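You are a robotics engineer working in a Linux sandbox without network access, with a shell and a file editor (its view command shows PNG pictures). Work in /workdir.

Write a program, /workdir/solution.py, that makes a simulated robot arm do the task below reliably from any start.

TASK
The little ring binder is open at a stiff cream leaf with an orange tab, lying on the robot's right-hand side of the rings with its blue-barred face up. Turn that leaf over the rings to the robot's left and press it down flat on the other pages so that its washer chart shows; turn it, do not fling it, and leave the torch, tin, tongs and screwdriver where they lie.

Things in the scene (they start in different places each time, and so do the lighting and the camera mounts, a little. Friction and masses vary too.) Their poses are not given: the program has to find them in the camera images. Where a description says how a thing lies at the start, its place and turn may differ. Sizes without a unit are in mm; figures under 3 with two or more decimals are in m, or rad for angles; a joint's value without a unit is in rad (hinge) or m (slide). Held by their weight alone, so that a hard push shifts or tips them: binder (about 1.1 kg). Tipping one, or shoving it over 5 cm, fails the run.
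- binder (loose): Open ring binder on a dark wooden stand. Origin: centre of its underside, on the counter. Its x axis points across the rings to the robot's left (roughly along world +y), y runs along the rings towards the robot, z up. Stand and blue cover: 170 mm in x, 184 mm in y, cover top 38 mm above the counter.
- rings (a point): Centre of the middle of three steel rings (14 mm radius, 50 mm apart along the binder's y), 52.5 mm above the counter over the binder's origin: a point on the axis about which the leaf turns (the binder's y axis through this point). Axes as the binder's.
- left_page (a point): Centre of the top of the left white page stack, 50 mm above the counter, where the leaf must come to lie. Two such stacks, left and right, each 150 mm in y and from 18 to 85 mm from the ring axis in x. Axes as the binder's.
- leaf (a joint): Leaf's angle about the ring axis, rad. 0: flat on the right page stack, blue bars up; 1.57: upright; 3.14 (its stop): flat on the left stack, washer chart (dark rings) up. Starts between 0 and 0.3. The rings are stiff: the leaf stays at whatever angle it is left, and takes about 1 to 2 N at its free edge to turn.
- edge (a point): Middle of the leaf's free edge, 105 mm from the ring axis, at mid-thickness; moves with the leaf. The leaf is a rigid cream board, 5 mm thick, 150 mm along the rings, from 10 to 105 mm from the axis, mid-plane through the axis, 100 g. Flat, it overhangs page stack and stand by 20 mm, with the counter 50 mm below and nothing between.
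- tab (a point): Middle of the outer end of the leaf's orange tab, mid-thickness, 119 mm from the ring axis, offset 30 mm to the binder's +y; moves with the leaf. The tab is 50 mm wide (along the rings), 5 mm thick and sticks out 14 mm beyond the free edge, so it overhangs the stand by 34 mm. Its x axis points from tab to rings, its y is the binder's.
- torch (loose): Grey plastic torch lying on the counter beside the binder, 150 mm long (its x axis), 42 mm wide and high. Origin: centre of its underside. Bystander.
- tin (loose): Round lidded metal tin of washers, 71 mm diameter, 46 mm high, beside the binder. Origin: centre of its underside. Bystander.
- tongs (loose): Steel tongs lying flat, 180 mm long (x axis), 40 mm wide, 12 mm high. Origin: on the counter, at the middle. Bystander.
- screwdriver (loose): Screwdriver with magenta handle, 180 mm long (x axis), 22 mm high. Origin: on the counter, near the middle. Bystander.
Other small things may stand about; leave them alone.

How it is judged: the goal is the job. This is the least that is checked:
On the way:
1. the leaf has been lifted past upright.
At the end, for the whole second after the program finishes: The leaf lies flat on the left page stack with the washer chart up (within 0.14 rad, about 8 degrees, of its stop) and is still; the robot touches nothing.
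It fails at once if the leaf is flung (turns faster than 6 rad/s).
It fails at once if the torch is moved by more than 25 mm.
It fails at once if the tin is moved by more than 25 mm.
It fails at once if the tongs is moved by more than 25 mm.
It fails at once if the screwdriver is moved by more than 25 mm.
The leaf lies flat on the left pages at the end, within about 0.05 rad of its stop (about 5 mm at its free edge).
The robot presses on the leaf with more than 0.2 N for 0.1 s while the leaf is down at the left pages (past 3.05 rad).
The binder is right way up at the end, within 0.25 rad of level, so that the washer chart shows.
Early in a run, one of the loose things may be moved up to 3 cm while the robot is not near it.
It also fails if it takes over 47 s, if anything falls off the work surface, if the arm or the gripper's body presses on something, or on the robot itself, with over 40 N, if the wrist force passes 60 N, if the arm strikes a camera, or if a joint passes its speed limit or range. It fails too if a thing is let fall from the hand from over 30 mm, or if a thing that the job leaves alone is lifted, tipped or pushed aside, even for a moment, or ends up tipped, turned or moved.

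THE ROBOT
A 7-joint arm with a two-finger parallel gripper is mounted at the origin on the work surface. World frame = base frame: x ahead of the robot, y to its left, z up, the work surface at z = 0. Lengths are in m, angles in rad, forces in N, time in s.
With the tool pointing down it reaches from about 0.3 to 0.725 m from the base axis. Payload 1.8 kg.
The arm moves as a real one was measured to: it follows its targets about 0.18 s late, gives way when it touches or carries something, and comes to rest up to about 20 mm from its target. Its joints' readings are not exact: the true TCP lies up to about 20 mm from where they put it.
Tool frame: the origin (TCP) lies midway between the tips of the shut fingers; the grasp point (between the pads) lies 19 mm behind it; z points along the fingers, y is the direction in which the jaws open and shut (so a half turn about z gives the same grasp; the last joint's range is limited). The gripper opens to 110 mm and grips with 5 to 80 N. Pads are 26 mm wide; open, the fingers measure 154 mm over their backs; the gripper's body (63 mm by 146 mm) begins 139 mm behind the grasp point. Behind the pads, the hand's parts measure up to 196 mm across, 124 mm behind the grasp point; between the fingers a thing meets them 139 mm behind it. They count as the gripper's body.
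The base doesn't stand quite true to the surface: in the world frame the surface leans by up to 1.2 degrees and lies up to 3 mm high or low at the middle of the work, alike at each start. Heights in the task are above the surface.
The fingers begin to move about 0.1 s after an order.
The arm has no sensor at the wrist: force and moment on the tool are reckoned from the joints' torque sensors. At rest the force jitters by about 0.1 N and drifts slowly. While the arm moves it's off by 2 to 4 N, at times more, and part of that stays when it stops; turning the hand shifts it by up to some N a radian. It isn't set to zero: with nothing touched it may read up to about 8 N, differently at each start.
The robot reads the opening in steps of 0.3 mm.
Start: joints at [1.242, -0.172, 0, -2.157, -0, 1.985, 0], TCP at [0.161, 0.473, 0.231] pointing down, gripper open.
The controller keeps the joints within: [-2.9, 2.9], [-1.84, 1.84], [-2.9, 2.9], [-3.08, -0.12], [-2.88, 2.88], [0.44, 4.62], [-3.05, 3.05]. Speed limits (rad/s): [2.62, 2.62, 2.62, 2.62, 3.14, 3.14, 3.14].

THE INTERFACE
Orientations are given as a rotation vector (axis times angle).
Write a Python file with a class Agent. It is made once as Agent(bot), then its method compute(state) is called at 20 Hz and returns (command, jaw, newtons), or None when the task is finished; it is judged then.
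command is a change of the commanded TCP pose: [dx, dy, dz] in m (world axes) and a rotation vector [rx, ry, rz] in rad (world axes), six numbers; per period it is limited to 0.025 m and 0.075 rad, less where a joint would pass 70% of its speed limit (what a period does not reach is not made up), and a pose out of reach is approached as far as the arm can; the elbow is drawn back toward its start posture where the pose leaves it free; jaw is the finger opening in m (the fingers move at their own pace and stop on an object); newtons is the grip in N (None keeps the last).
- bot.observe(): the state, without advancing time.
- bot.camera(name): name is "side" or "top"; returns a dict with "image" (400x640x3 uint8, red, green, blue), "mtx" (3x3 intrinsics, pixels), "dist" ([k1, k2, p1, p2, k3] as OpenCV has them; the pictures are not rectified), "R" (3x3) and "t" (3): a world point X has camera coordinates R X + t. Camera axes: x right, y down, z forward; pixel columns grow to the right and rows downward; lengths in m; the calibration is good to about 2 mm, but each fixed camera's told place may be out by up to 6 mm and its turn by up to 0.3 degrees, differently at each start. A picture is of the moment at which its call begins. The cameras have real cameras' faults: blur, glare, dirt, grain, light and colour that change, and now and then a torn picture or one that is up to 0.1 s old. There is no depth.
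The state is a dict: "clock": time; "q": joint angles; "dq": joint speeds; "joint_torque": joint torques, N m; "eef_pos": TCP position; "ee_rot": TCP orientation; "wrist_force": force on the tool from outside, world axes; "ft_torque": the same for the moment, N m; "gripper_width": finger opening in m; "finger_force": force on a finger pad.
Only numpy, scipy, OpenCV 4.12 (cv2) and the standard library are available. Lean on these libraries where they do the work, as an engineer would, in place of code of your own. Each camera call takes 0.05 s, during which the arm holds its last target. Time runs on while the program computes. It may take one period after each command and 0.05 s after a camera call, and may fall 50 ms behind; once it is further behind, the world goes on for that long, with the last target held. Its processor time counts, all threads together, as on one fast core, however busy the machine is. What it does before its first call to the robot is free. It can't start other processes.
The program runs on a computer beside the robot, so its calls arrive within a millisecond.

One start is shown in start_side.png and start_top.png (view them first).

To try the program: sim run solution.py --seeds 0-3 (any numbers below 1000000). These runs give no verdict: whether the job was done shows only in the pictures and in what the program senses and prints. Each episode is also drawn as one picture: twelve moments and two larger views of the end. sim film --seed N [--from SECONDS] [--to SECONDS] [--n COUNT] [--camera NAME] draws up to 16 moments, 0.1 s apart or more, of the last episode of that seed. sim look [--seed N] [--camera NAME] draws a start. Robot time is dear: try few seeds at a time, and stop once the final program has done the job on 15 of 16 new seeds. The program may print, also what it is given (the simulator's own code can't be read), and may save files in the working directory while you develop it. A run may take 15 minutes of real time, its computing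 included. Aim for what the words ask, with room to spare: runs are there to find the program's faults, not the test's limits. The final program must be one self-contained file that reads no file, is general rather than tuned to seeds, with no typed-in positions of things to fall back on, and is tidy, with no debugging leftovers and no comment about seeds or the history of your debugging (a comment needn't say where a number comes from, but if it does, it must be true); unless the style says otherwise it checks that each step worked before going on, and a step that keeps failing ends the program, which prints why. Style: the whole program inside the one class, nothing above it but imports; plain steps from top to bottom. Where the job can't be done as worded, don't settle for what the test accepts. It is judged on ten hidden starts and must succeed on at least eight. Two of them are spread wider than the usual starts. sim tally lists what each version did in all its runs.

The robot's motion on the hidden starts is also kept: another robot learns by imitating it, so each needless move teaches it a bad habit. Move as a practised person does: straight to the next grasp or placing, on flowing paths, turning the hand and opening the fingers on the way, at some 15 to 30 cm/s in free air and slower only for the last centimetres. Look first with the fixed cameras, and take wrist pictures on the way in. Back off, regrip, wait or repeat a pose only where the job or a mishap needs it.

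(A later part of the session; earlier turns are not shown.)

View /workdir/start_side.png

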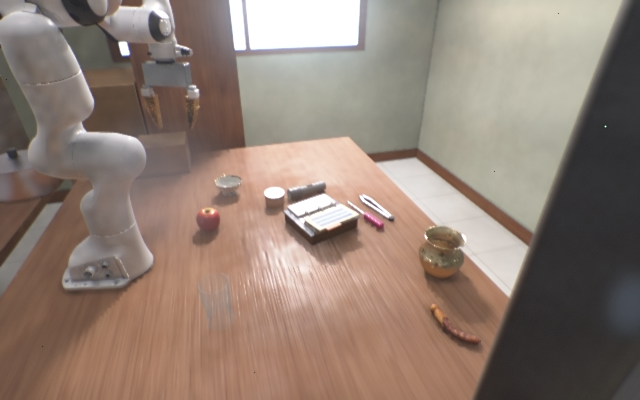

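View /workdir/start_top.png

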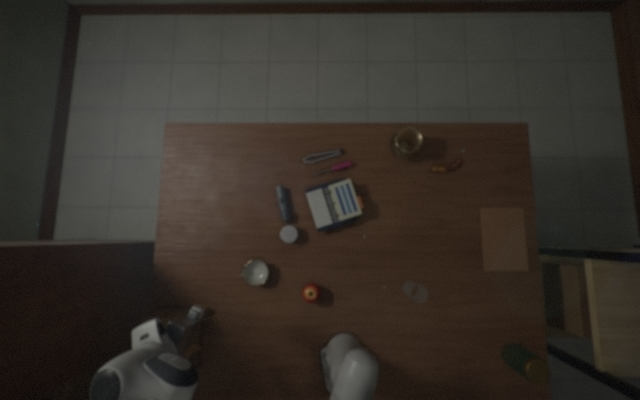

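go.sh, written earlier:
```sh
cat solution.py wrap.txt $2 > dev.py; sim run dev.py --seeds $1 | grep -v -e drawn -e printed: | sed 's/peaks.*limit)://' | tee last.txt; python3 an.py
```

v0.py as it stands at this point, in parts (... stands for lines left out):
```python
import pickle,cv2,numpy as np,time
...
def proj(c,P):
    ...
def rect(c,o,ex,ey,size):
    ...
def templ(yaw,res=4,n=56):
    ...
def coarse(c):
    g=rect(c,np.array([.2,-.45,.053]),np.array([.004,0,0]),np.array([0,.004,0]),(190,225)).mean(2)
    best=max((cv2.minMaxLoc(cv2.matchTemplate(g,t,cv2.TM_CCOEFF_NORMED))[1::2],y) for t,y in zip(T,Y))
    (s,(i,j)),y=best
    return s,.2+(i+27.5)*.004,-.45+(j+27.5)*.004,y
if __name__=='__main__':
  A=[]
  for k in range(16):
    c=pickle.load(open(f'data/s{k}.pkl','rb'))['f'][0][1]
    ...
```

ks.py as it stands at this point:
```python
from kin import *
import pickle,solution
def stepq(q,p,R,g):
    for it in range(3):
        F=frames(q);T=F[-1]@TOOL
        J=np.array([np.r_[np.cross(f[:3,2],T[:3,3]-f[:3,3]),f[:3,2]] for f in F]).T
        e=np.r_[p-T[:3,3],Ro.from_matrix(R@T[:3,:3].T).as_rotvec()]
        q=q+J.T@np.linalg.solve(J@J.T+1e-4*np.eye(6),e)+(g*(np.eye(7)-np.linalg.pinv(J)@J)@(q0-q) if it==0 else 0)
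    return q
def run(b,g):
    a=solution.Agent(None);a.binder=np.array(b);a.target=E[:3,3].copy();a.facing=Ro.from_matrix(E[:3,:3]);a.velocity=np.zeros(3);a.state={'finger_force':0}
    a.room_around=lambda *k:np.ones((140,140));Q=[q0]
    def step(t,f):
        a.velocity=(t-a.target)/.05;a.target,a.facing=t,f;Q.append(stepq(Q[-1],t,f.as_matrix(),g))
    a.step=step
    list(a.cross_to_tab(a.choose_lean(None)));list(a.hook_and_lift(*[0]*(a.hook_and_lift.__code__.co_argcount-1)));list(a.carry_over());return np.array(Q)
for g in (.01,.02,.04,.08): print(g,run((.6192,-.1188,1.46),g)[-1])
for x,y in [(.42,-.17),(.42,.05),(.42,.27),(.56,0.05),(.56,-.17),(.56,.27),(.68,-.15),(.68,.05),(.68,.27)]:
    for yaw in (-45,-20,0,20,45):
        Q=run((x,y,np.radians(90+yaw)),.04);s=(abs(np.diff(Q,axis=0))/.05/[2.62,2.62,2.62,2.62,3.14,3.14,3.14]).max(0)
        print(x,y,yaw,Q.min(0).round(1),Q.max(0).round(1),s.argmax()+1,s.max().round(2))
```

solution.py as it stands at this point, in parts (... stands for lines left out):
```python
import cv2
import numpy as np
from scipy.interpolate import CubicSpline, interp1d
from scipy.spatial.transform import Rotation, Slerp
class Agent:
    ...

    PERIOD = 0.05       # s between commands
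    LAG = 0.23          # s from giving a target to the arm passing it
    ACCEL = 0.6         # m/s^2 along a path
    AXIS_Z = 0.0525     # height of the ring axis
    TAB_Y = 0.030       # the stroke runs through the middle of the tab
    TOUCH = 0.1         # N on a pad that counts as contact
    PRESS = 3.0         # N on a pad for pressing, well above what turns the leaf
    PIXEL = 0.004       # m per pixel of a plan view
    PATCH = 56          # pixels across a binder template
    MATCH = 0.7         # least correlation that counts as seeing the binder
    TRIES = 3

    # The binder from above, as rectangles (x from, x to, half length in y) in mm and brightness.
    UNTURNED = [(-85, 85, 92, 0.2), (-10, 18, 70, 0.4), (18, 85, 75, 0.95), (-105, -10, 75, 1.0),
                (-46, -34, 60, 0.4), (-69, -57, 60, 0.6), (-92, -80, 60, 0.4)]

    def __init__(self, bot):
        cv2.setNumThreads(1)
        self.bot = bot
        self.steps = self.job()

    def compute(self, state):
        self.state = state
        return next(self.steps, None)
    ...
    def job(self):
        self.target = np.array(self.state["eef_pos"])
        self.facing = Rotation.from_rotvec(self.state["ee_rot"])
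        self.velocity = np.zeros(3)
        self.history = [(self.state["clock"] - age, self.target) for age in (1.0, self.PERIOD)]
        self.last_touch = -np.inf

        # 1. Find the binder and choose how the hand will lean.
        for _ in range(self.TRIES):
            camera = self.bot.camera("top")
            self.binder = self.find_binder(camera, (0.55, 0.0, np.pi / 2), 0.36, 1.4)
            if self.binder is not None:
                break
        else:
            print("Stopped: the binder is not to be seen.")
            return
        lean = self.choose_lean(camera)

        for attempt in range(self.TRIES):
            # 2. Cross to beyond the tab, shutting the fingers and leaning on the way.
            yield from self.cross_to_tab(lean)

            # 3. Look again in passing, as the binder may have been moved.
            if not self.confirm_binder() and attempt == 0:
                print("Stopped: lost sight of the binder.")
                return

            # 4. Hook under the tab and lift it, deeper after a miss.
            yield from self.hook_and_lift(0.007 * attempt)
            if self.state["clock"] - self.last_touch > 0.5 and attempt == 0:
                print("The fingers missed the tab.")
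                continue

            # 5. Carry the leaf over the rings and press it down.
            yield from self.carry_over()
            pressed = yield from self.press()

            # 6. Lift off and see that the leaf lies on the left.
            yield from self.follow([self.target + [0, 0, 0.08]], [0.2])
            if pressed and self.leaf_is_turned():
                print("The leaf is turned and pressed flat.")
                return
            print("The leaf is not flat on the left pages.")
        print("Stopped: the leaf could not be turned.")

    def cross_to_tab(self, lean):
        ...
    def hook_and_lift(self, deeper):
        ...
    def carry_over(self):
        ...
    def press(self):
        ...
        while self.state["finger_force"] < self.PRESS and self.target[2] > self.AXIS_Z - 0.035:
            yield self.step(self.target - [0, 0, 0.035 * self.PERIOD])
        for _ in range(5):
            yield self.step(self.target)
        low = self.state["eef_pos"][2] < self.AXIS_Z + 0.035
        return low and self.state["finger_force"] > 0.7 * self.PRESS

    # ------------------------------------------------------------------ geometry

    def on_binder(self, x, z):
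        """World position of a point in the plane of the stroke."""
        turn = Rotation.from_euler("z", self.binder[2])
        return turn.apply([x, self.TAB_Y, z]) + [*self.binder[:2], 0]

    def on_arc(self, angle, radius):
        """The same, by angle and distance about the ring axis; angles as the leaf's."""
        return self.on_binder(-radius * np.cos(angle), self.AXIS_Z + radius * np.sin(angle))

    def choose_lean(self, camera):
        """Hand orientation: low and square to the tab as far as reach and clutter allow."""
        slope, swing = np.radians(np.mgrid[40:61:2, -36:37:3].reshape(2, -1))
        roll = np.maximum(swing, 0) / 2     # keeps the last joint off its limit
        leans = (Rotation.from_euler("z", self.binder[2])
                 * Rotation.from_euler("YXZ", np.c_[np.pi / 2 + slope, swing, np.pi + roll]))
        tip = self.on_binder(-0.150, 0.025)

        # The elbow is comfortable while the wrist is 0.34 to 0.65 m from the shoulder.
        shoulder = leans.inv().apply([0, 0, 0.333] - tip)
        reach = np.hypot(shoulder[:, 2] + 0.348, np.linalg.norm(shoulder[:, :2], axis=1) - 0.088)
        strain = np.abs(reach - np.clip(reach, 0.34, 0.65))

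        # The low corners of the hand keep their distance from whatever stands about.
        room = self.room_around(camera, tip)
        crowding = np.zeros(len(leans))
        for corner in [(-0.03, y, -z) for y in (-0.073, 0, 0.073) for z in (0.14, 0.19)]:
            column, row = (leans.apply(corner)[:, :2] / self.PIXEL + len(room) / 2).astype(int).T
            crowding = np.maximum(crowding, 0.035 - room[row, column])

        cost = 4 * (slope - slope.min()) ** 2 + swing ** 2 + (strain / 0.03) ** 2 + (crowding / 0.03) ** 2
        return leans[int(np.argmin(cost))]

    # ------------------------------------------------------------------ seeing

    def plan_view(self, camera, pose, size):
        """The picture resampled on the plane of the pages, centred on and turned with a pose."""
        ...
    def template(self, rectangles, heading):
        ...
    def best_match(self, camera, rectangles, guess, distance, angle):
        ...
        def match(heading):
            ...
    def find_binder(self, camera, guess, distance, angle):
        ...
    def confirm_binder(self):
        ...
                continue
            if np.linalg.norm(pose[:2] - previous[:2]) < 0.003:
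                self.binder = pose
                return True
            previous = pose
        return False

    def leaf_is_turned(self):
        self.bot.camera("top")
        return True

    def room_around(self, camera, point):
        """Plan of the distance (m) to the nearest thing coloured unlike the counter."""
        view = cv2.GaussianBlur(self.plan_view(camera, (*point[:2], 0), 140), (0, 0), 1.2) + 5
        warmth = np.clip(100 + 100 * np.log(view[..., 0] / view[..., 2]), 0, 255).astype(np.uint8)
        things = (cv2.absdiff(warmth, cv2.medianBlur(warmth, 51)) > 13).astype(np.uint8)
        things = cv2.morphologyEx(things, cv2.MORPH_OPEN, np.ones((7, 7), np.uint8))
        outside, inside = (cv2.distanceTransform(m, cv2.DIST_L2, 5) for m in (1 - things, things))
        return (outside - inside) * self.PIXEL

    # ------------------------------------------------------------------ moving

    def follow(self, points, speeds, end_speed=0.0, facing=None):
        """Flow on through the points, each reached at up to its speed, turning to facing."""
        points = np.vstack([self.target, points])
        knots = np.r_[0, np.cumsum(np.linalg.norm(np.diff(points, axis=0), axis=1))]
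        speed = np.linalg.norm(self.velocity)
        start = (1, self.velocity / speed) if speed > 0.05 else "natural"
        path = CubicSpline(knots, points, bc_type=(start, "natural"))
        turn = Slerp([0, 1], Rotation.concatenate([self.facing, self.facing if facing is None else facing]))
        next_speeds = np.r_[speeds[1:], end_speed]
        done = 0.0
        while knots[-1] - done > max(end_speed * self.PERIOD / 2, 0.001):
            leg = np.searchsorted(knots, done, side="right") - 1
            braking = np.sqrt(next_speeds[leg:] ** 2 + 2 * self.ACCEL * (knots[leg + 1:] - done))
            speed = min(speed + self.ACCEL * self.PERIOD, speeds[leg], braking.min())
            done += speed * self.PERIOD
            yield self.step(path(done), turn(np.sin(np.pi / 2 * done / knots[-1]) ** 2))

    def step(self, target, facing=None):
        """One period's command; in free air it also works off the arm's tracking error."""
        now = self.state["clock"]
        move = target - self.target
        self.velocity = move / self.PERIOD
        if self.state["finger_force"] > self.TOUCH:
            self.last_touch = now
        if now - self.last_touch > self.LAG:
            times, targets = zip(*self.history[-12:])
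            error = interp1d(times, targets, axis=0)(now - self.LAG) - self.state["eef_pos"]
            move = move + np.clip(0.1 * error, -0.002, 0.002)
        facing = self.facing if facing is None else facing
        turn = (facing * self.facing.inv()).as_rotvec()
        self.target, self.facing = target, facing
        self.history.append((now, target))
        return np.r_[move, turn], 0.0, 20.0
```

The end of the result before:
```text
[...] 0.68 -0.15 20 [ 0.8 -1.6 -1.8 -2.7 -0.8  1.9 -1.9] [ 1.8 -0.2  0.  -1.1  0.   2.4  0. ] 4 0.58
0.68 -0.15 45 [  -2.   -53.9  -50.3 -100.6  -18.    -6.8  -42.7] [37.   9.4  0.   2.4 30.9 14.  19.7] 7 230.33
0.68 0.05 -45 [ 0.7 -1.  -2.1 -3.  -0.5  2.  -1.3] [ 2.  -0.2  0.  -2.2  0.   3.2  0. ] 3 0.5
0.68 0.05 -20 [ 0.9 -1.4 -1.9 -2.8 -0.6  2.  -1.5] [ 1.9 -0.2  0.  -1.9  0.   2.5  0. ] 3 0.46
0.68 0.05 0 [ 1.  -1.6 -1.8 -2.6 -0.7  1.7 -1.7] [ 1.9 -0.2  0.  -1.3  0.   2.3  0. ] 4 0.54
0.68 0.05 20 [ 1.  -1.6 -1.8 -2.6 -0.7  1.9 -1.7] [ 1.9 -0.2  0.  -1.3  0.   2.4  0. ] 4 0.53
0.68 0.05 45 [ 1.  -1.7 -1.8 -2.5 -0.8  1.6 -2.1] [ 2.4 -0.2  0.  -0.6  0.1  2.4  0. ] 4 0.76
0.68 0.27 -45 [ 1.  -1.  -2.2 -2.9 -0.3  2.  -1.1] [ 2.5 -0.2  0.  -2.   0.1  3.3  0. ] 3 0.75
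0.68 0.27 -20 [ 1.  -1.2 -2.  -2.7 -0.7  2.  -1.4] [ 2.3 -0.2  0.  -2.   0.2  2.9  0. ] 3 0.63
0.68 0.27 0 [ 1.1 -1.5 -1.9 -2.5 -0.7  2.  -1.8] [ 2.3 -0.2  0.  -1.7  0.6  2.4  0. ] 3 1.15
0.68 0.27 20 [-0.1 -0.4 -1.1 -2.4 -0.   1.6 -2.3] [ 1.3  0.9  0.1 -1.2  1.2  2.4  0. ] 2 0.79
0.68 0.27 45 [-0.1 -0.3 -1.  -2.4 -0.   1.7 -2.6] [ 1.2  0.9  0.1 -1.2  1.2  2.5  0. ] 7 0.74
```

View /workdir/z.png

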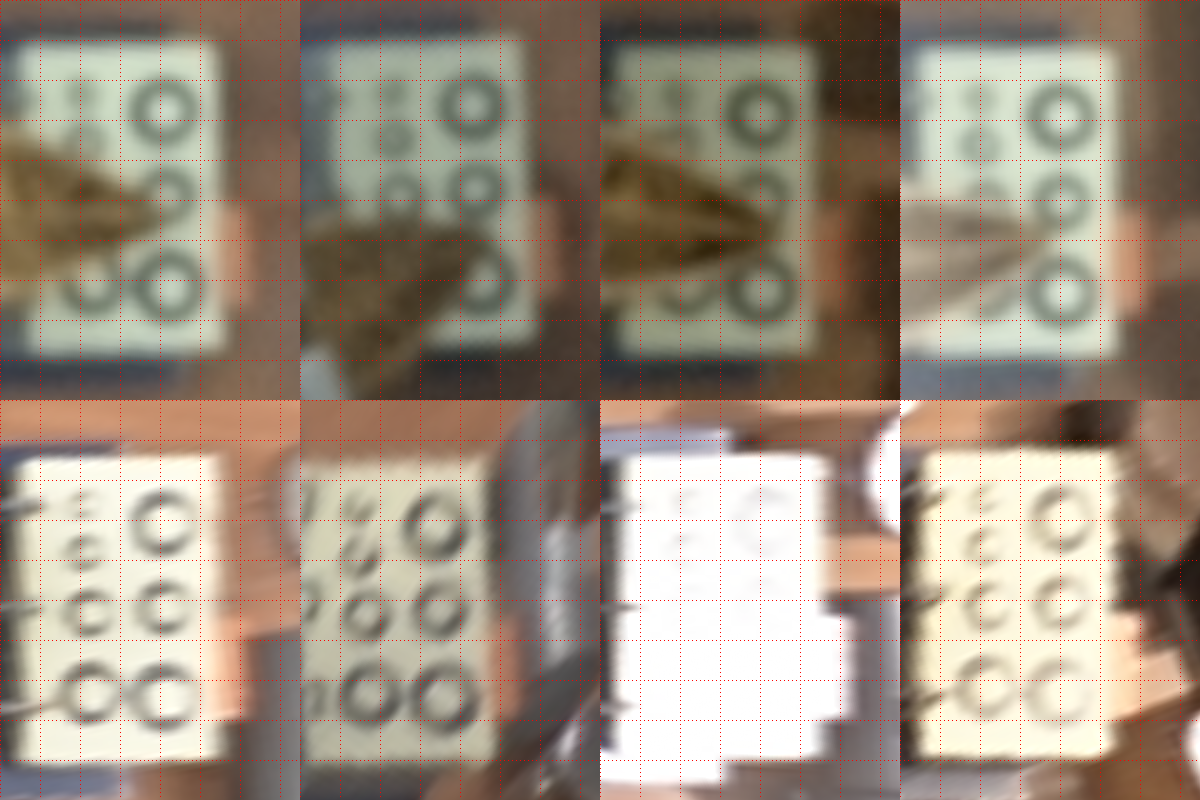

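```bash
cd /workdir; python3 - <<'E'
s=open('solution.py').read()
def rep(a,b):
    global s
    assert s.count(a)==1,a
    s=s.replace(a,b)
def between(a,b,new):
    global s
    i=s.index(a);j=s.index(b,i) if b else len(s);s=s[:i]+new+s[j:]
rep("""    PRESS = 3.0         # N on a pad for pressing, well above what turns the leaf
""","""    EASY = 0.8          # N on a pad above which the hand gives way while lifting the tab
    FIRM = 2.7          # N on a pad, well above what turns the leaf: pressed home, or blocked
""")
rep("""(-92, -80, 60, 0.4)]
""","""(-92, -80, 60, 0.4)]
    # The outer row of the washer chart when it lies on the left: (x, y, radius) in mm.
    WASHERS = [(80, -45, 13), (80, 0, 10), (80, 45, 14)]
""")
between("        self.history = [","        self.last_touch","""        self.history = [(self.state["clock"] - age, self.target, self.facing) for age in (1.0, 0.1)]
""")
between("        for attempt in range","    # ------------------------------------------------------------------ geometry",'''        aim = np.zeros(2)   # change in the hook's x and z after a failed try
        for attempt in range(self.TRIES):
            # 2. Cross to beyond the tab, shutting the fingers and leaning on the way.
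            if not (yield from self.cross_to_tab(lean)):
                print("Stopped: the fingers met something on the way to the tab.")
                return

            # 3. Look again in passing, as the binder may have been moved.
            unturned = self.confirm_binder()
            if not unturned and attempt == 0:
                print("Stopped: lost sight of the binder.")
                return

            # 4. Hook under the tab and lift it; the pads must feel the leaf.
            if not (yield from self.hook_and_lift(aim)):
                print("The fingers were blocked at the tab.")
                yield from self.withdraw(0.06, 0.03)
                aim += (-0.005, -0.006)
                continue
            if unturned and self.state["clock"] - self.last_touch > 0.3:
                print("The fingers missed the tab.")
                aim += (0.010, -0.003)
                continue

            # 5. Carry the leaf over the rings and press it down.
            yield from self.carry_over()
            pressed = yield from self.press()

            # 6. Draw back and see that the washer chart shows.
            yield from self.withdraw(0.06, 0.07)
            if pressed and any(self.chart_shows(name) for name in ("top", "side", "top")):
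                print("The leaf is turned and pressed flat.")
                return
            print("The leaf is not flat on the left pages.")
        print("Stopped: the leaf could not be turned.")

    def cross_to_tab(self, lean):
        end = self.on_binder(-0.150, 0.135)
        middle = (self.target + end) / 2
        middle[2] = 0.205   # clears even an upright leaf

        # Pass wider of the base the more the wrist leans in towards it.
        radius = np.linalg.norm(middle[:2])
        outward = middle[:2] / radius
        middle[:2] = outward * max(radius, 0.37 + 0.13 * lean.apply([0, 0, 1])[:2] @ outward)

        # A short crossing is made slower, to leave the joints time for the lean.
        speed = np.clip(np.linalg.norm(end - self.target) / 2.5, 0.18, 0.29)
        return (yield from self.follow([middle, end], [speed, speed], end_speed=0.12, facing=lean))

    def hook_and_lift(self, aim):
        hook = [(-0.166, 0.085), (-0.156, 0.038), (-0.132, 0.020), (-0.112, 0.023),
                (-0.102, 0.046), (-0.090, 0.080), (-0.068, 0.108)]
        points = [self.on_binder(x, z) for x, z in hook + aim]
        speeds = [0.18, 0.15, 0.09, 0.06, 0.06, 0.09, 0.11]
        away = self.on_binder(-1, 0) - self.on_binder(0, 0)
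        return (yield from self.follow(points, speeds, end_speed=0.11, give_way=away))

    def carry_over(self):
        angles, radii = np.linspace(1.05, 2.80, 6), np.linspace(0.085, 0.076, 6)
        points = [self.on_binder(-r * np.cos(a), self.AXIS_Z + r * np.sin(a)) for a, r in zip(angles, radii)]
        yield from self.follow(points, [0.12, 0.12, 0.12, 0.12, 0.11, 0.08], end_speed=0.04)

    def press(self):
        """Push down until the pads feel the pages; True if they do so at the pages' height."""
        if self.target[2] > self.AXIS_Z + 0.04:
            return False
        while self.state["finger_force"] < self.FIRM and self.target[2] > self.AXIS_Z - 0.04:
            yield self.step(self.target - [0, 0, 0.04 * self.PERIOD], self.facing)
        for _ in range(4):
            yield self.step(self.target, self.facing)
        low = self.state["eef_pos"][2] < self.AXIS_Z + 0.035
        return low and self.state["finger_force"] > 0.7 * self.FIRM

    def withdraw(self, back, up):
        """Draw the fingers away the way they point from."""
        self.velocity = np.zeros(3)
        end = self.target + self.on_binder(-back, up) - self.on_binder(0, 0)
        yield from self.follow([end], [0.2], limit=np.inf)

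''')
between("    def on_arc","    def choose_lean","")
rep("""        roll = np.maximum(swing, 0) / 2     # keeps the last joint off its limit
""","")
rep("""* Rotation.from_euler("YXZ", np.c_[np.pi / 2 + slope, swing, np.pi + roll]))""","""* Rotation.from_euler("YX", np.c_[np.pi / 2 + slope, swing])
                 * Rotation.from_euler("z", np.pi))""")
between("    def leaf_is_turned","    def room_around",'''    def chart_shows(self, name):
        """True if the named camera sees the outer row of washers over the left pages."""
        size, play = 64, 5
        view = self.plan_view(self.bot.camera(name), self.binder, size).mean(axis=2)
        y, x = (np.mgrid[:size, :size] - (size - 1) / 2) * self.PIXEL * 1000
        chart = -sum(np.exp(-((np.hypot(x - cx, y - cy) - r) / 6) ** 2) for cx, cy, r in self.WASHERS)
        centre = ((size - 1) / 2 + self.WASHERS[1][0] / 1000 / self.PIXEL, (size - 1) / 2)
        row = cv2.getRectSubPix(chart.astype(np.float32), (10, 32), centre)
        around = cv2.getRectSubPix(view, (10 + 2 * play, 32 + 2 * play), centre)
        return cv2.matchTemplate(around, row, cv2.TM_CCOEFF_NORMED).max() > 0.55

''')
rep('''facing=None):
        """Flow on through the points, each reached at up to its speed, turning to facing."""''','''facing=None, limit=FIRM, give_way=0.0):
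        """Flow on through the points at up to their speeds; False if the pads' force passes limit."""''')
between("            yield self.step(path(done)",None,'''            if self.state["finger_force"] > limit:
                return False
            yield self.step(path(done), turn(np.sin(np.pi / 2 * done / knots[-1]) ** 2), give_way)
        return True

    def step(self, target, facing, give_way=0.0):
        """One period's command: works off tracking error in free air, may give way in contact."""
        now, force = self.state["clock"], self.state["finger_force"]
        move = target - self.target
        turn = (facing * self.facing.inv()).as_rotvec()
        self.velocity = move / self.PERIOD
        if force > self.TOUCH:
            self.last_touch = now
            move += give_way * np.clip(0.002 * (force - self.EASY), 0, 0.001)
        if now - self.last_touch > self.LAG:
            times, targets, facings = zip(*self.history[-12:])
            due_position = interp1d(times, targets, axis=0)(now - self.LAG)
            due_facing = Slerp(times, Rotation.concatenate(facings))(now - self.LAG)
            move += np.clip(0.1 * (due_position - self.state["eef_pos"]), -0.003, 0.003)
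            turn += 0.06 * (due_facing * Rotation.from_rotvec(self.state["ee_rot"]).inv()).as_rotvec()
        self.target, self.facing = target, facing
        self.history.append((now, target, facing))
        return np.r_[move, turn], 0.0, 20.0
''')
# bound the total give
rep('''            move += give_way * np.clip(0.002 * (force - self.EASY), 0, 0.001)
''','')
rep('''facing, give_way=0.0):
        """One period's command: works off tracking error in free air, may give way in contact."""
        now, force = self.state["clock"], self.state["finger_force"]''','''facing):
        """One period's command; in free air it also works off the arm's tracking error."""
        now = self.state["clock"]''')
rep("if force > self.TOUCH",'if self.state["finger_force"] > self.TOUCH')
rep('''            yield self.step(path(done), turn(np.sin(np.pi / 2 * done / knots[-1]) ** 2), give_way)''','''            given = min(given + 0.003 * max(self.state["finger_force"] - self.EASY, 0), 0.007)
            yield self.step(path(done) + given * give_way, turn(np.sin(np.pi / 2 * done / knots[-1]) ** 2))''')
rep("        done = 0.0\n","        done = given = 0.0\n")
rep('''passes limit."""''','''passes limit.

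        The hand turns to facing on the way, and yields a few mm along give_way if resisted.
        """''')
open('solution.py','w').write(s)
E
cat >> wrap.txt <<'E'
    def chart_shows(s,n):
        o=cv2.matchTemplate
        def m(*a):
            r=o(*a);_,v,_,p=cv2.minMaxLoc(cv2.resize(r,None,fx=5,fy=5,interpolation=cv2.INTER_CUBIC));print('chart',n,round(v,2),((np.array(p)-27)*.8).round());return r
        cv2.matchTemplate=m;r=super().chart_shows(n);cv2.matchTemplate=o;return r
E
sed -i 's/a.hook_and_lift(\*.*co_argcount-1))/a.hook_and_lift(np.zeros(2))/' ks.py; python3 ks.py | awk '$NF>0.6 || /-3\. /'; bash go.sh 1,4-12
```

View /workdir/z.png

```text
0.42 0.27 45 [-0.  -0.4 -1.2 -2.5 -0.   1.3 -2.7] [ 1.3  0.8  0.  -1.4  0.8  2.2  0. ] 2 0.84
0.56 -0.17 45 [ 0.9 -1.6 -2.2 -2.7 -1.6  0.9 -3.2] [ 3.  -0.2  0.   1.1  0.   2.2  0. ] 4 6.01
0.56 0.27 20 [ 1.1 -1.5 -1.9 -2.5 -0.6  1.7 -2. ] [ 2.1 -0.2  0.  -1.5  0.5  2.3  0. ] 3 1.34
0.56 0.27 45 [-0.1 -0.4 -1.4 -2.5 -0.   1.4 -2.7] [ 1.5  0.9  0.1 -1.2  1.1  2.3  0. ] 2 1.9
0.68 -0.15 45 [   1.   -25.1  -57.  -156.2 -102.3   -5.9  -28.8] [115.9 166.4  57.3   1.3  13.8  46.7  75.7] 4 447.99
0.68 0.05 45 [ 1.  -1.7 -1.8 -2.6 -0.9  1.6 -2.4] [ 2.4 -0.2  0.  -0.6  0.   2.5  0. ] 4 0.76
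0.68 0.27 0 [ 1.1 -1.5 -1.9 -2.5 -0.7  2.  -1.8] [ 2.3 -0.2  0.  -1.7  0.5  2.4  0. ] 3 0.9
0.68 0.27 20 [-0.1 -0.4 -1.2 -2.5 -0.   1.6 -2.4] [ 1.3  0.9  0.1 -1.2  1.1  2.4  0. ] 2 0.87
0.68 0.27 45 [-0.1 -0.3 -1.3 -2.4 -0.1  1.7 -2.9] [ 1.5  1.   0.1 -1.2  1.2  2.5  0. ] 2 1.06
seed 1: ran (10.2 s)
   {'wrist_N': 7.24, 'joint_speed': 0.66}
    match t=0.00 0.94 [0.5155 0.0632 2.3108]
    slope,swing [46. 21.]
    match t=2.80 0.95 [0.5155 0.0638 2.2908]
    chart top 0.91 [2. 2.]
    The leaf is turned and pressed flat.
    data/r_749162.pkl
seed 4: ran (9.9 s)
   {'wrist_N': 8.03, 'joint_speed': 0.39}
    match t=0.00 0.95 [0.6084 0.004  1.1508]
    slope,swing [40.  0.]
    match t=2.85 0.95 [0.6084 0.0042 1.1508]
    chart top 0.91 [-2.  1.]
    The leaf is turned and pressed flat.
    data/r_468011.pkl
seed 5: ran (9.9 s)
   {'wrist_N': 7.84, 'joint_speed': 0.42}
    match t=0.00 0.95 [0.6343 0.1958 1.2508]
    slope,swing [40.  0.]
    match t=2.75 0.95 [0.634  0.1955 1.2508]
    chart top 0.9 [0. 1.]
    The leaf is turned and pressed flat.
    data/r_913963.pkl
seed 6: ran (10.0 s)
   {'wrist_N': 10.0, 'joint_speed': 0.42}
    match t=0.00 0.95 [ 0.6132 -0.0217  1.1708]
    slope,swing [40. -0.]
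    match t=2.90 0.94 [ 0.6128 -0.0216  1.1508]
    chart top 0.94 [ 1. -1.]
    The leaf is turned and pressed flat.
    data/r_782429.pkl
seed 7: ran (9.95 s)
   {'wrist_N': 8.21, 'joint_speed': 0.51}
    match t=0.00 0.97 [0.6702 0.1571 1.3308]
    slope,swing [40.  0.]
    match t=2.80 0.97 [0.6701 0.1572 1.3308]
    chart top 0.92 [ 2. -2.]
    The leaf is turned and pressed flat.
    data/r_607381.pkl
seed 8: ran (10.05 s)
   {'wrist_N': 7.8, 'joint_speed': 0.68}
    match t=0.00 0.96 [0.5077 0.181  1.8908]
    slope,swing [40.  0.]
    match t=2.75 0.96 [0.5083 0.1813 1.8908]
    chart top 0.92 [ 1. -1.]
    The leaf is turned and pressed flat.
    data/r_303911.pkl
seed 9: ran (10.15 s)
   {'wrist_N': 8.37, 'joint_speed': 0.66}
    match t=0.00 0.92 [0.6141 0.0439 1.6908]
    slope,swing [40.  3.]
    match t=2.85 0.93 [0.6141 0.0438 1.6908]
    chart top 0.87 [-1.  1.]
    The leaf is turned and pressed flat.
    data/r_564976.pkl
seed 10: ran (10.2 s)
   {'wrist_N': 9.07, 'joint_speed': 0.38}
    match t=0.00 0.95 [ 0.6151 -0.1228  1.0108]
    slope,swing [40.  0.]
    match t=3.15 0.96 [ 0.6151 -0.1229  0.9908]
    chart top 0.91 [-1.  0.]
    The leaf is turned and pressed flat.
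    data/r_561604.pkl
seed 11: ran (10.0 s)
   {'wrist_N': 8.64, 'joint_speed': 0.34}
    match t=0.00 0.89 [0.5686 0.0983 0.9308]
    slope,swing [40. -9.]
    match t=2.85 0.94 [0.5688 0.0985 0.9308]
    chart top 0.89 [-1.  2.]
    The leaf is turned and pressed flat.
    data/r_941718.pkl
seed 12: ran (9.85 s)
   {'wrist_N': 8.83, 'joint_speed': 0.4}
    match t=0.00 0.91 [0.4363 0.2375 1.6108]
    slope,swing [40. -0.]
    match t=2.75 0.93 [0.4363 0.2375 1.6108]
    chart top 0.89 [-2.  1.]
    The leaf is turned and pressed flat.
    data/r_053811.pkl
10 run
1 first [-119.   25.   21.] lowz 17.0 hookF 1.4 midF 0.7 press [76. 32. 55.] 3.5 q4 -2.65 -1.19 q7 -2.33 dt 0.1 0.1
4 first [-98.  24.  37.] lowz 20.0 hookF 0.9 midF 0.7 press [68. 34. 61.] 3.8 q4 -2.77 -2.16 q7 -1.88 dt 0.1 0.1
5 first [-106.   29.   27.] lowz 20.0 hookF 1.1 midF 0.8 press [70. 27. 60.] 3.6 q4 -2.8 -2.16 q7 -1.84 dt 0.1 0.1
6 first [-106.   27.   24.] lowz 19.0 hookF 1.4 midF 0.7 press [69. 31. 61.] 4.6 q4 -2.75 -2.07 q7 -1.88 dt 0.1 0.1
7 first [-107.   25.   25.] lowz 20.0 hookF 1.2 midF 0.8 press [70. 34. 59.] 3.8 q4 -2.71 -2.02 q7 -1.81 dt 0.1 0.1
8 first [-109.   23.   22.] lowz 16.0 hookF 1.1 midF 0.7 press [70. 32. 54.] 3.7 q4 -2.64 -1.7 q7 -2.03 dt 0.1 0.1
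9 first [-102.   28.   38.] lowz 17.0 hookF 0.9 midF 0.7 press [70. 36. 57.] 3.8 q4 -2.67 -1.28 q7 -1.97 dt 0.1 0.1
10 first [-98.  25.  38.] lowz 19.0 hookF 0.9 midF 0.7 press [67. 33. 62.] 4.2 q4 -2.75 -2.03 q7 -1.86 dt 0.1 0.1
11 first [-105.   29.   30.] lowz 17.0 hookF 1.2 midF 0.7 press [73. 26. 61.] 4.1 q4 -2.9 -2.16 q7 -1.85 dt 0.1 0.1
12 first [-105.   30.   26.] lowz 17.0 hookF 1.5 midF 0.7 press [71. 33. 55.] 4.1 q4 -2.81 -2.16 q7 -2.09 dt 0.1 0.1
```

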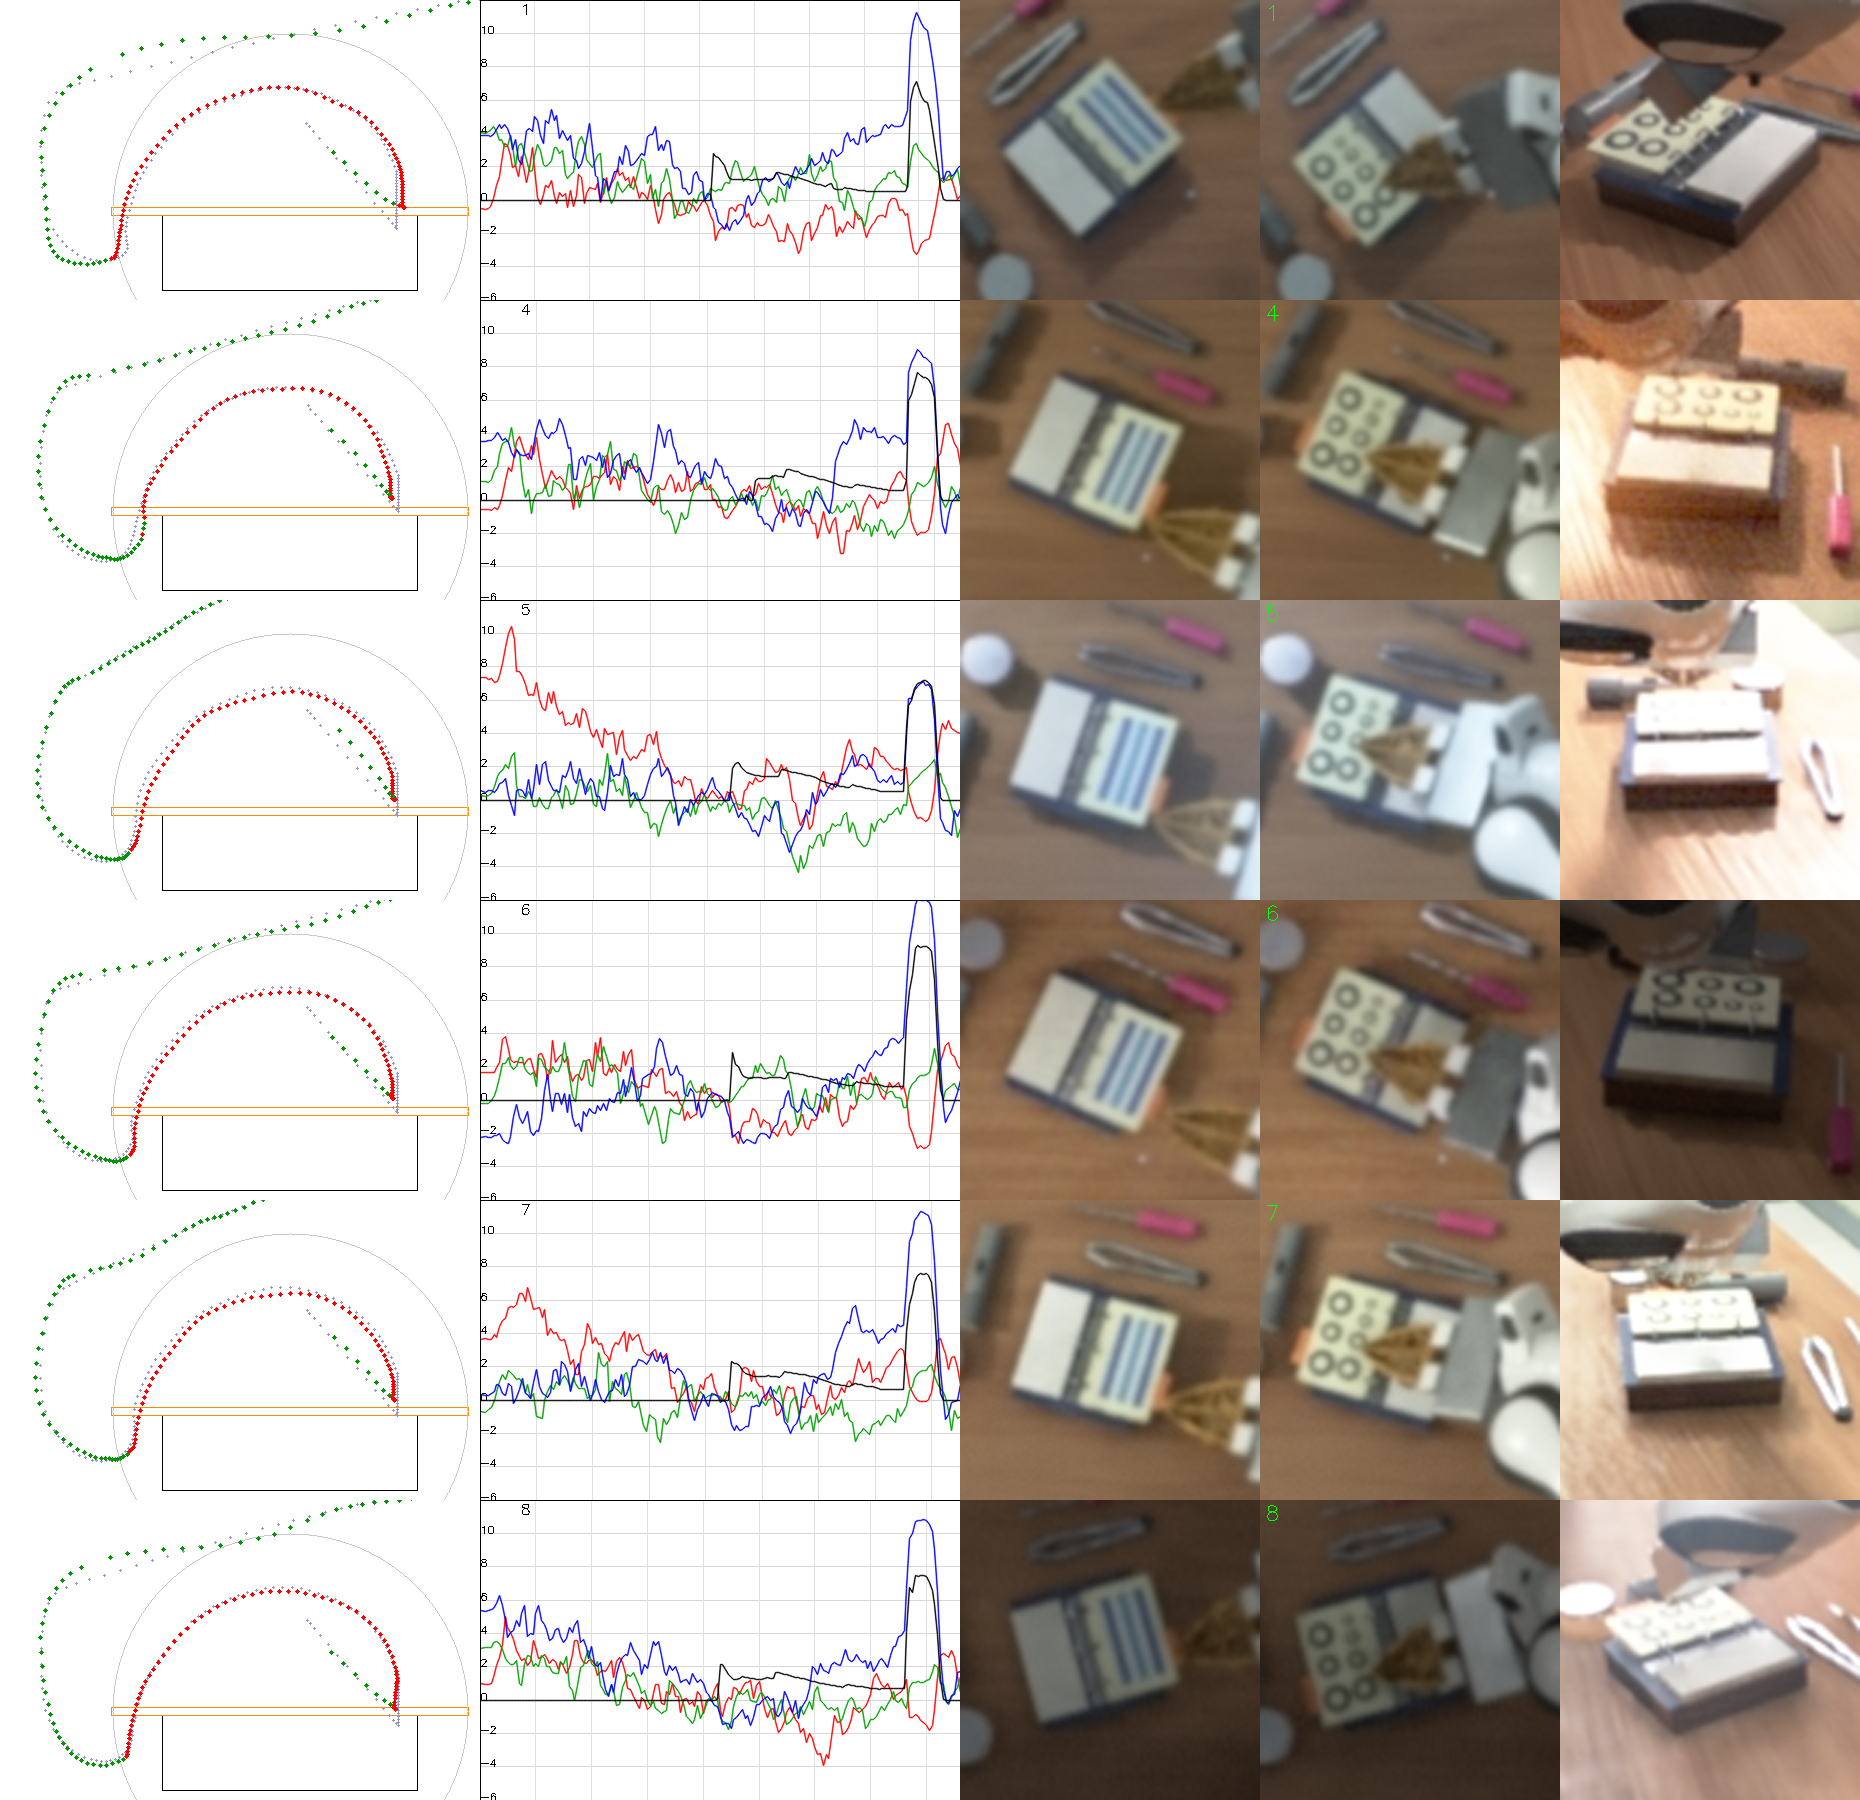

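```bash
cd /workdir; python3 - <<'E'
s=open('solution.py').read()
def rep(a,b):
    global s
    assert s.count(a)==1,a
    s=s.replace(a,b)
rep("""        lean = self.choose_lean(camera)

        aim = np.zeros(2)   # change in the hook's x and z after a failed try
""","""        lean, steeper = self.choose_lean(camera)
        aim = np.array([-0.022 * steeper, 0.0])   # shift of the hook in x and z: steep fingers stay further out

""")
rep("""            yield from self.carry_over()
            pressed = yield from self.press()
""","""            pressed = (yield from self.carry_over()) and (yield from self.press())
""")
rep("        yield from self.follow(points, [0.12, 0.12, 0.12, 0.12, 0.11, 0.08], end_speed=0.04)","        return (yield from self.follow(points, [0.12, 0.12, 0.12, 0.12, 0.11, 0.08], end_speed=0.04))")
rep("""        if self.target[2] > self.AXIS_Z + 0.04:
            return False
""","")
rep("Draw the fingers away the way they point from.","Draw the fingers back to the robot's right and up.")
rep('''"""Hand orientation: low and square to the tab as far as reach and clutter allow."""''','''"""Hand orientation, low and square to the tab as far as reach and clutter allow.

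        Also returns how much steeper (rad) than preferred the fingers then stand.
        """''')
rep("40:61:2, -36:37:3","40:63:2, -36:46:3")
rep("""        cost = 4 * (slope - slope.min()) ** 2 + swing ** 2 + (strain / 0.03) ** 2 + (crowding / 0.03) ** 2
        return leans[int(np.argmin(cost))]""","""        steeper = slope - slope.min()
        best = int(np.argmin(4 * steeper ** 2 + swing ** 2 + (strain / 0.025) ** 2 + (crowding / 0.03) ** 2))
        return leans[best], steeper[best]""")
rep("""            done += speed""","""            if np.abs(self.state["dq"]).max() > 1.2:    # ease off while a joint runs fast
                speed *= 0.8
            done += speed""")
open('solution.py','w').write(s)
E
sed -i 's/apply(r.apply/apply(r[0].apply/' wrap.txt; sed -i 's/choose_lean(None)/choose_lean(None)[0]/; s/{.finger_force.:0}/{"finger_force":0,"dq":[0]}/' ks.py; python3 ks.py | grep -E -- "(-0.1.|0.05) 45"
python3 - <<'E'
import solution,pickle,numpy as np,cv2
o=cv2.matchTemplate
for k in range(16):
    f=dict(pickle.load(open(f'data/s{k}.pkl','rb'))['f'])
    class B: camera=staticmethod(f.get)
    a=solution.Agent(B);a.binder=a.find_binder(f['top'],(.55,0,np.pi/2),.36,1.4);S=[]
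    cv2.matchTemplate=lambda *x:(S.append(round(float(o(*x).max()),2)),o(*x))[1]
    print(k,a.chart_shows('top'),a.chart_shows('side'),S,end='; ');cv2.matchTemplate=o
print()
from scipy.spatial.transform import Rotation as R
f=dict(pickle.load(open(f'data/s7.pkl','rb'))['f'])
for b in [(.44,-.1,-35),(.46,0,-40),(.44,-.12,-10),(.42,-.05,-25),(.44,.27,-40)]:
    a.binder=np.array([b[0],b[1],np.radians(90+b[2])]);l,st=a.choose_lean(f['top']);tip=a.on_binder(-.15,.025)
    P=tip+l.apply([(-.032,y,-z) for y in np.linspace(-.073,.073,9) for z in np.linspace(.15,.235,9)])
    print(b,np.degrees(st).round(),[round(float(np.hypot((np.linalg.norm(P[:,:2]-c,axis=1)-.036).clip(0),(P[:,2]-h).clip(0)).min()),3) for c,h in (((.25,-.27),.12),((.24,.135),.075))])
E
cat > inj.txt <<'E'
Dev=Agent
class Agent(Dev):
    def mode(s):
        return {988388:'miss',928724:'high',468011:'moved',749162:'steep',561604:'sing'}[int(abs(s.bot.pics[0][2]['t'][0])*1e9)%1000000]
    def hook_and_lift(s,aim):
        return super().hook_and_lift(aim+{'miss':(-.032,0),'high':(.005,.02)}.get(s.mode(),(0,0)))
    def choose_lean(s,c):
        print(s.mode())
        if s.mode()=='moved': s.binder=s.binder+[.012,.028,.05]
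        if s.mode()=='sing': s.binder=np.array([.56,.27,np.radians(128)])
        if s.mode()=='steep': return Rotation.from_euler('ZYXZ'[:3],[s.binder[2],np.radians(150),np.radians(39)])*Rotation.from_euler('z',np.pi),.35
        return super().choose_lean(c)
E
bash go.sh 0,2,4,1,10 inj.txt
```

View /workdir/z.png

```text
0.42 -0.17 45 [ 0.9 -1.5 -1.7 -2.7 -0.9  1.3 -2.5] [ 1.7 -0.2  0.  -1.1  0.   2.1  0. ] 4 0.54
0.42 0.05 45 [ 1.1 -1.6 -1.8 -2.6 -0.8  1.2 -2.2] [ 1.9 -0.2  0.  -1.2  0.   2.1  0. ] 3 0.51
0.56 0.05 45 [ 1.  -1.6 -1.7 -2.7 -0.8  1.6 -2.2] [ 1.9 -0.2  0.  -1.2  0.   2.4  0. ] 4 0.56
0.56 -0.17 45 [ 0.8 -1.8 -1.7 -2.8 -0.8  1.4 -2.6] [ 2.  -0.2  0.  -0.6  0.   2.3  0. ] 4 0.75
0.68 -0.15 45 [ 0.9 -1.9 -2.2 -2.7 -0.8  1.  -2.9] [ 2.8 -0.2  0.   0.8  0.2  2.4  0. ] 4 16.0
0.68 0.05 45 [ 1.  -1.7 -1.8 -2.6 -0.9  1.9 -2.4] [ 2.  -0.2  0.  -1.1  0.   2.6  0. ] 4 0.59
0 False False [0.21, 0.29]; 1 False False [0.24, 0.25]; 2 False False [0.25, 0.22]; 3 False False [0.16, 0.24]; 4 False False [0.24, 0.28]; 5 False False [0.27, 0.2]; 6 False False [0.26, 0.08]; 7 False False [0.22, 0.22]; 8 False False [0.24, 0.25]; 9 False False [0.2, 0.22]; 10 False False [0.21, 0.07]; 11 False False [0.19, 0.08]; 12 False False [0.22, 0.3]; 13 False False [0.28, 0.31]; 14 False False [0.17, 0.27]; 15 False False [0.27, 0.28]; 
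(0.44, -0.1, -35) 2.0 [0.037, 0.441]
(0.46, 0, -40) 16.0 [0.044, 0.28]
(0.44, -0.12, -10) 0.0 [0.084, 0.485]
(0.42, -0.05, -25) 4.0 [0.027, 0.417]
(0.44, 0.27, -40) 22.0 [0.253, 0.084]
seed 0: ran (14.45 s)
   {'wrist_N': 6.03, 'joint_speed': 0.51}
    match t=0.00 0.96 [ 0.6192 -0.1188  1.4708]
    miss
    slope,swing [42.  6.]
    match t=3.40 0.97 [ 0.6196 -0.1185  1.4508]
    The fingers missed the tab.
    match t=7.00 0.97 [ 0.6197 -0.1187  1.4508]
    chart top 0.93 [1. 0.]
    The leaf is turned and pressed flat.
    data/r_988388.pkl
seed 2: ran (9.75 s)
   {'wrist_N': 12.46, 'joint_speed': 0.38}
    match t=0.00 0.96 [0.4935 0.0296 1.3308]
    high
    slope,swing [40. -3.]
    match t=2.90 0.96 [0.4928 0.0298 1.3308]
    chart top 0.92 [1. 0.]
    The leaf is turned and pressed flat.
    data/r_928724.pkl
seed 4: ran (10.05 s)
   {'wrist_N': 9.07, 'joint_speed': 0.41}
    match t=0.00 0.95 [0.6084 0.004  1.1508]
    moved
    slope,swing [40.  0.]
    match t=2.85 0.95 [0.6081 0.0043 1.1808]
    match t=2.85 0.96 [0.6088 0.0046 1.1608]
    chart top 0.9 [-2.  0.]
    The leaf is turned and pressed flat.
    data/r_468011.pkl
seed 1: ran (10.45 s)
   {'wrist_N': 14.23, 'joint_speed': 0.46}
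    match t=0.00 0.94 [0.5155 0.0632 2.3108]
    steep
    match t=3.05 0.93 [0.5155 0.0639 2.2708]
    chart top 0.91 [2. 2.]
    The leaf is turned and pressed flat.
    data/r_749162.pkl
seed 10: ran (4.85 s)
   {'wrist_N': 1.76, 'joint_speed': 0.48}
    match t=0.00 0.95 [ 0.6151 -0.1228  1.0108]
    sing
    slope,swing [50.  6.]
    match t=3.05 0.15 [0.5338 0.2534 2.234 ]
    match t=3.05 0.18 [0.5365 0.2421 2.234 ]
    match t=3.05 0.18 [0.5372 0.2385 2.234 ]
    match t=3.05 0.17 [0.5385 0.238  2.234 ]
    match t=3.05 0.19 [0.498 0.332 1.894]
    match t=3.05 0.18 [0.498  0.2149 2.054 ]
    match t=3.05 0.18 [0.498  0.2127 2.054 ]
    match t=3.05 0.18 [0.5398 0.2372 2.234 ]
    Stopped: lost sight of the binder.
    data/r_561604.pkl
5 run
0 first [-135.   30.   42.] lowz 12.0 hookF 0.9 midF 0.7 press [73. 34. 60.] 2.9 q4 -2.71 -1.07 q7 -2.0 dt 0.1 0.1
2 first [-117.   29.   38.] lowz 37.0 hookF 1.1 midF 0.7 press [69. 30. 57.] 5.7 q4 -2.74 -2.16 q7 -2.0 dt 0.1 0.1
4 first [-98.  25.  36.] lowz 20.0 hookF 0.9 midF 0.7 press [68. 33. 60.] 4.3 q4 -2.76 -2.12 q7 -1.9 dt 0.1 0.15
1 first [-125.   21.   19.] lowz 17.0 hookF 1.8 midF 0.7 press [76. 31. 57.] 6.6 q4 -2.81 -1.87 q7 -2.75 dt 0.1 0.1
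10 first [405. 190. 228.] lowz 140.0 hookF 0.0 midF 0.0 press [405. 190. 228.] 0.0 q4 -2.4 -1.42 q7 -2.49 dt 0.1 0.05
```

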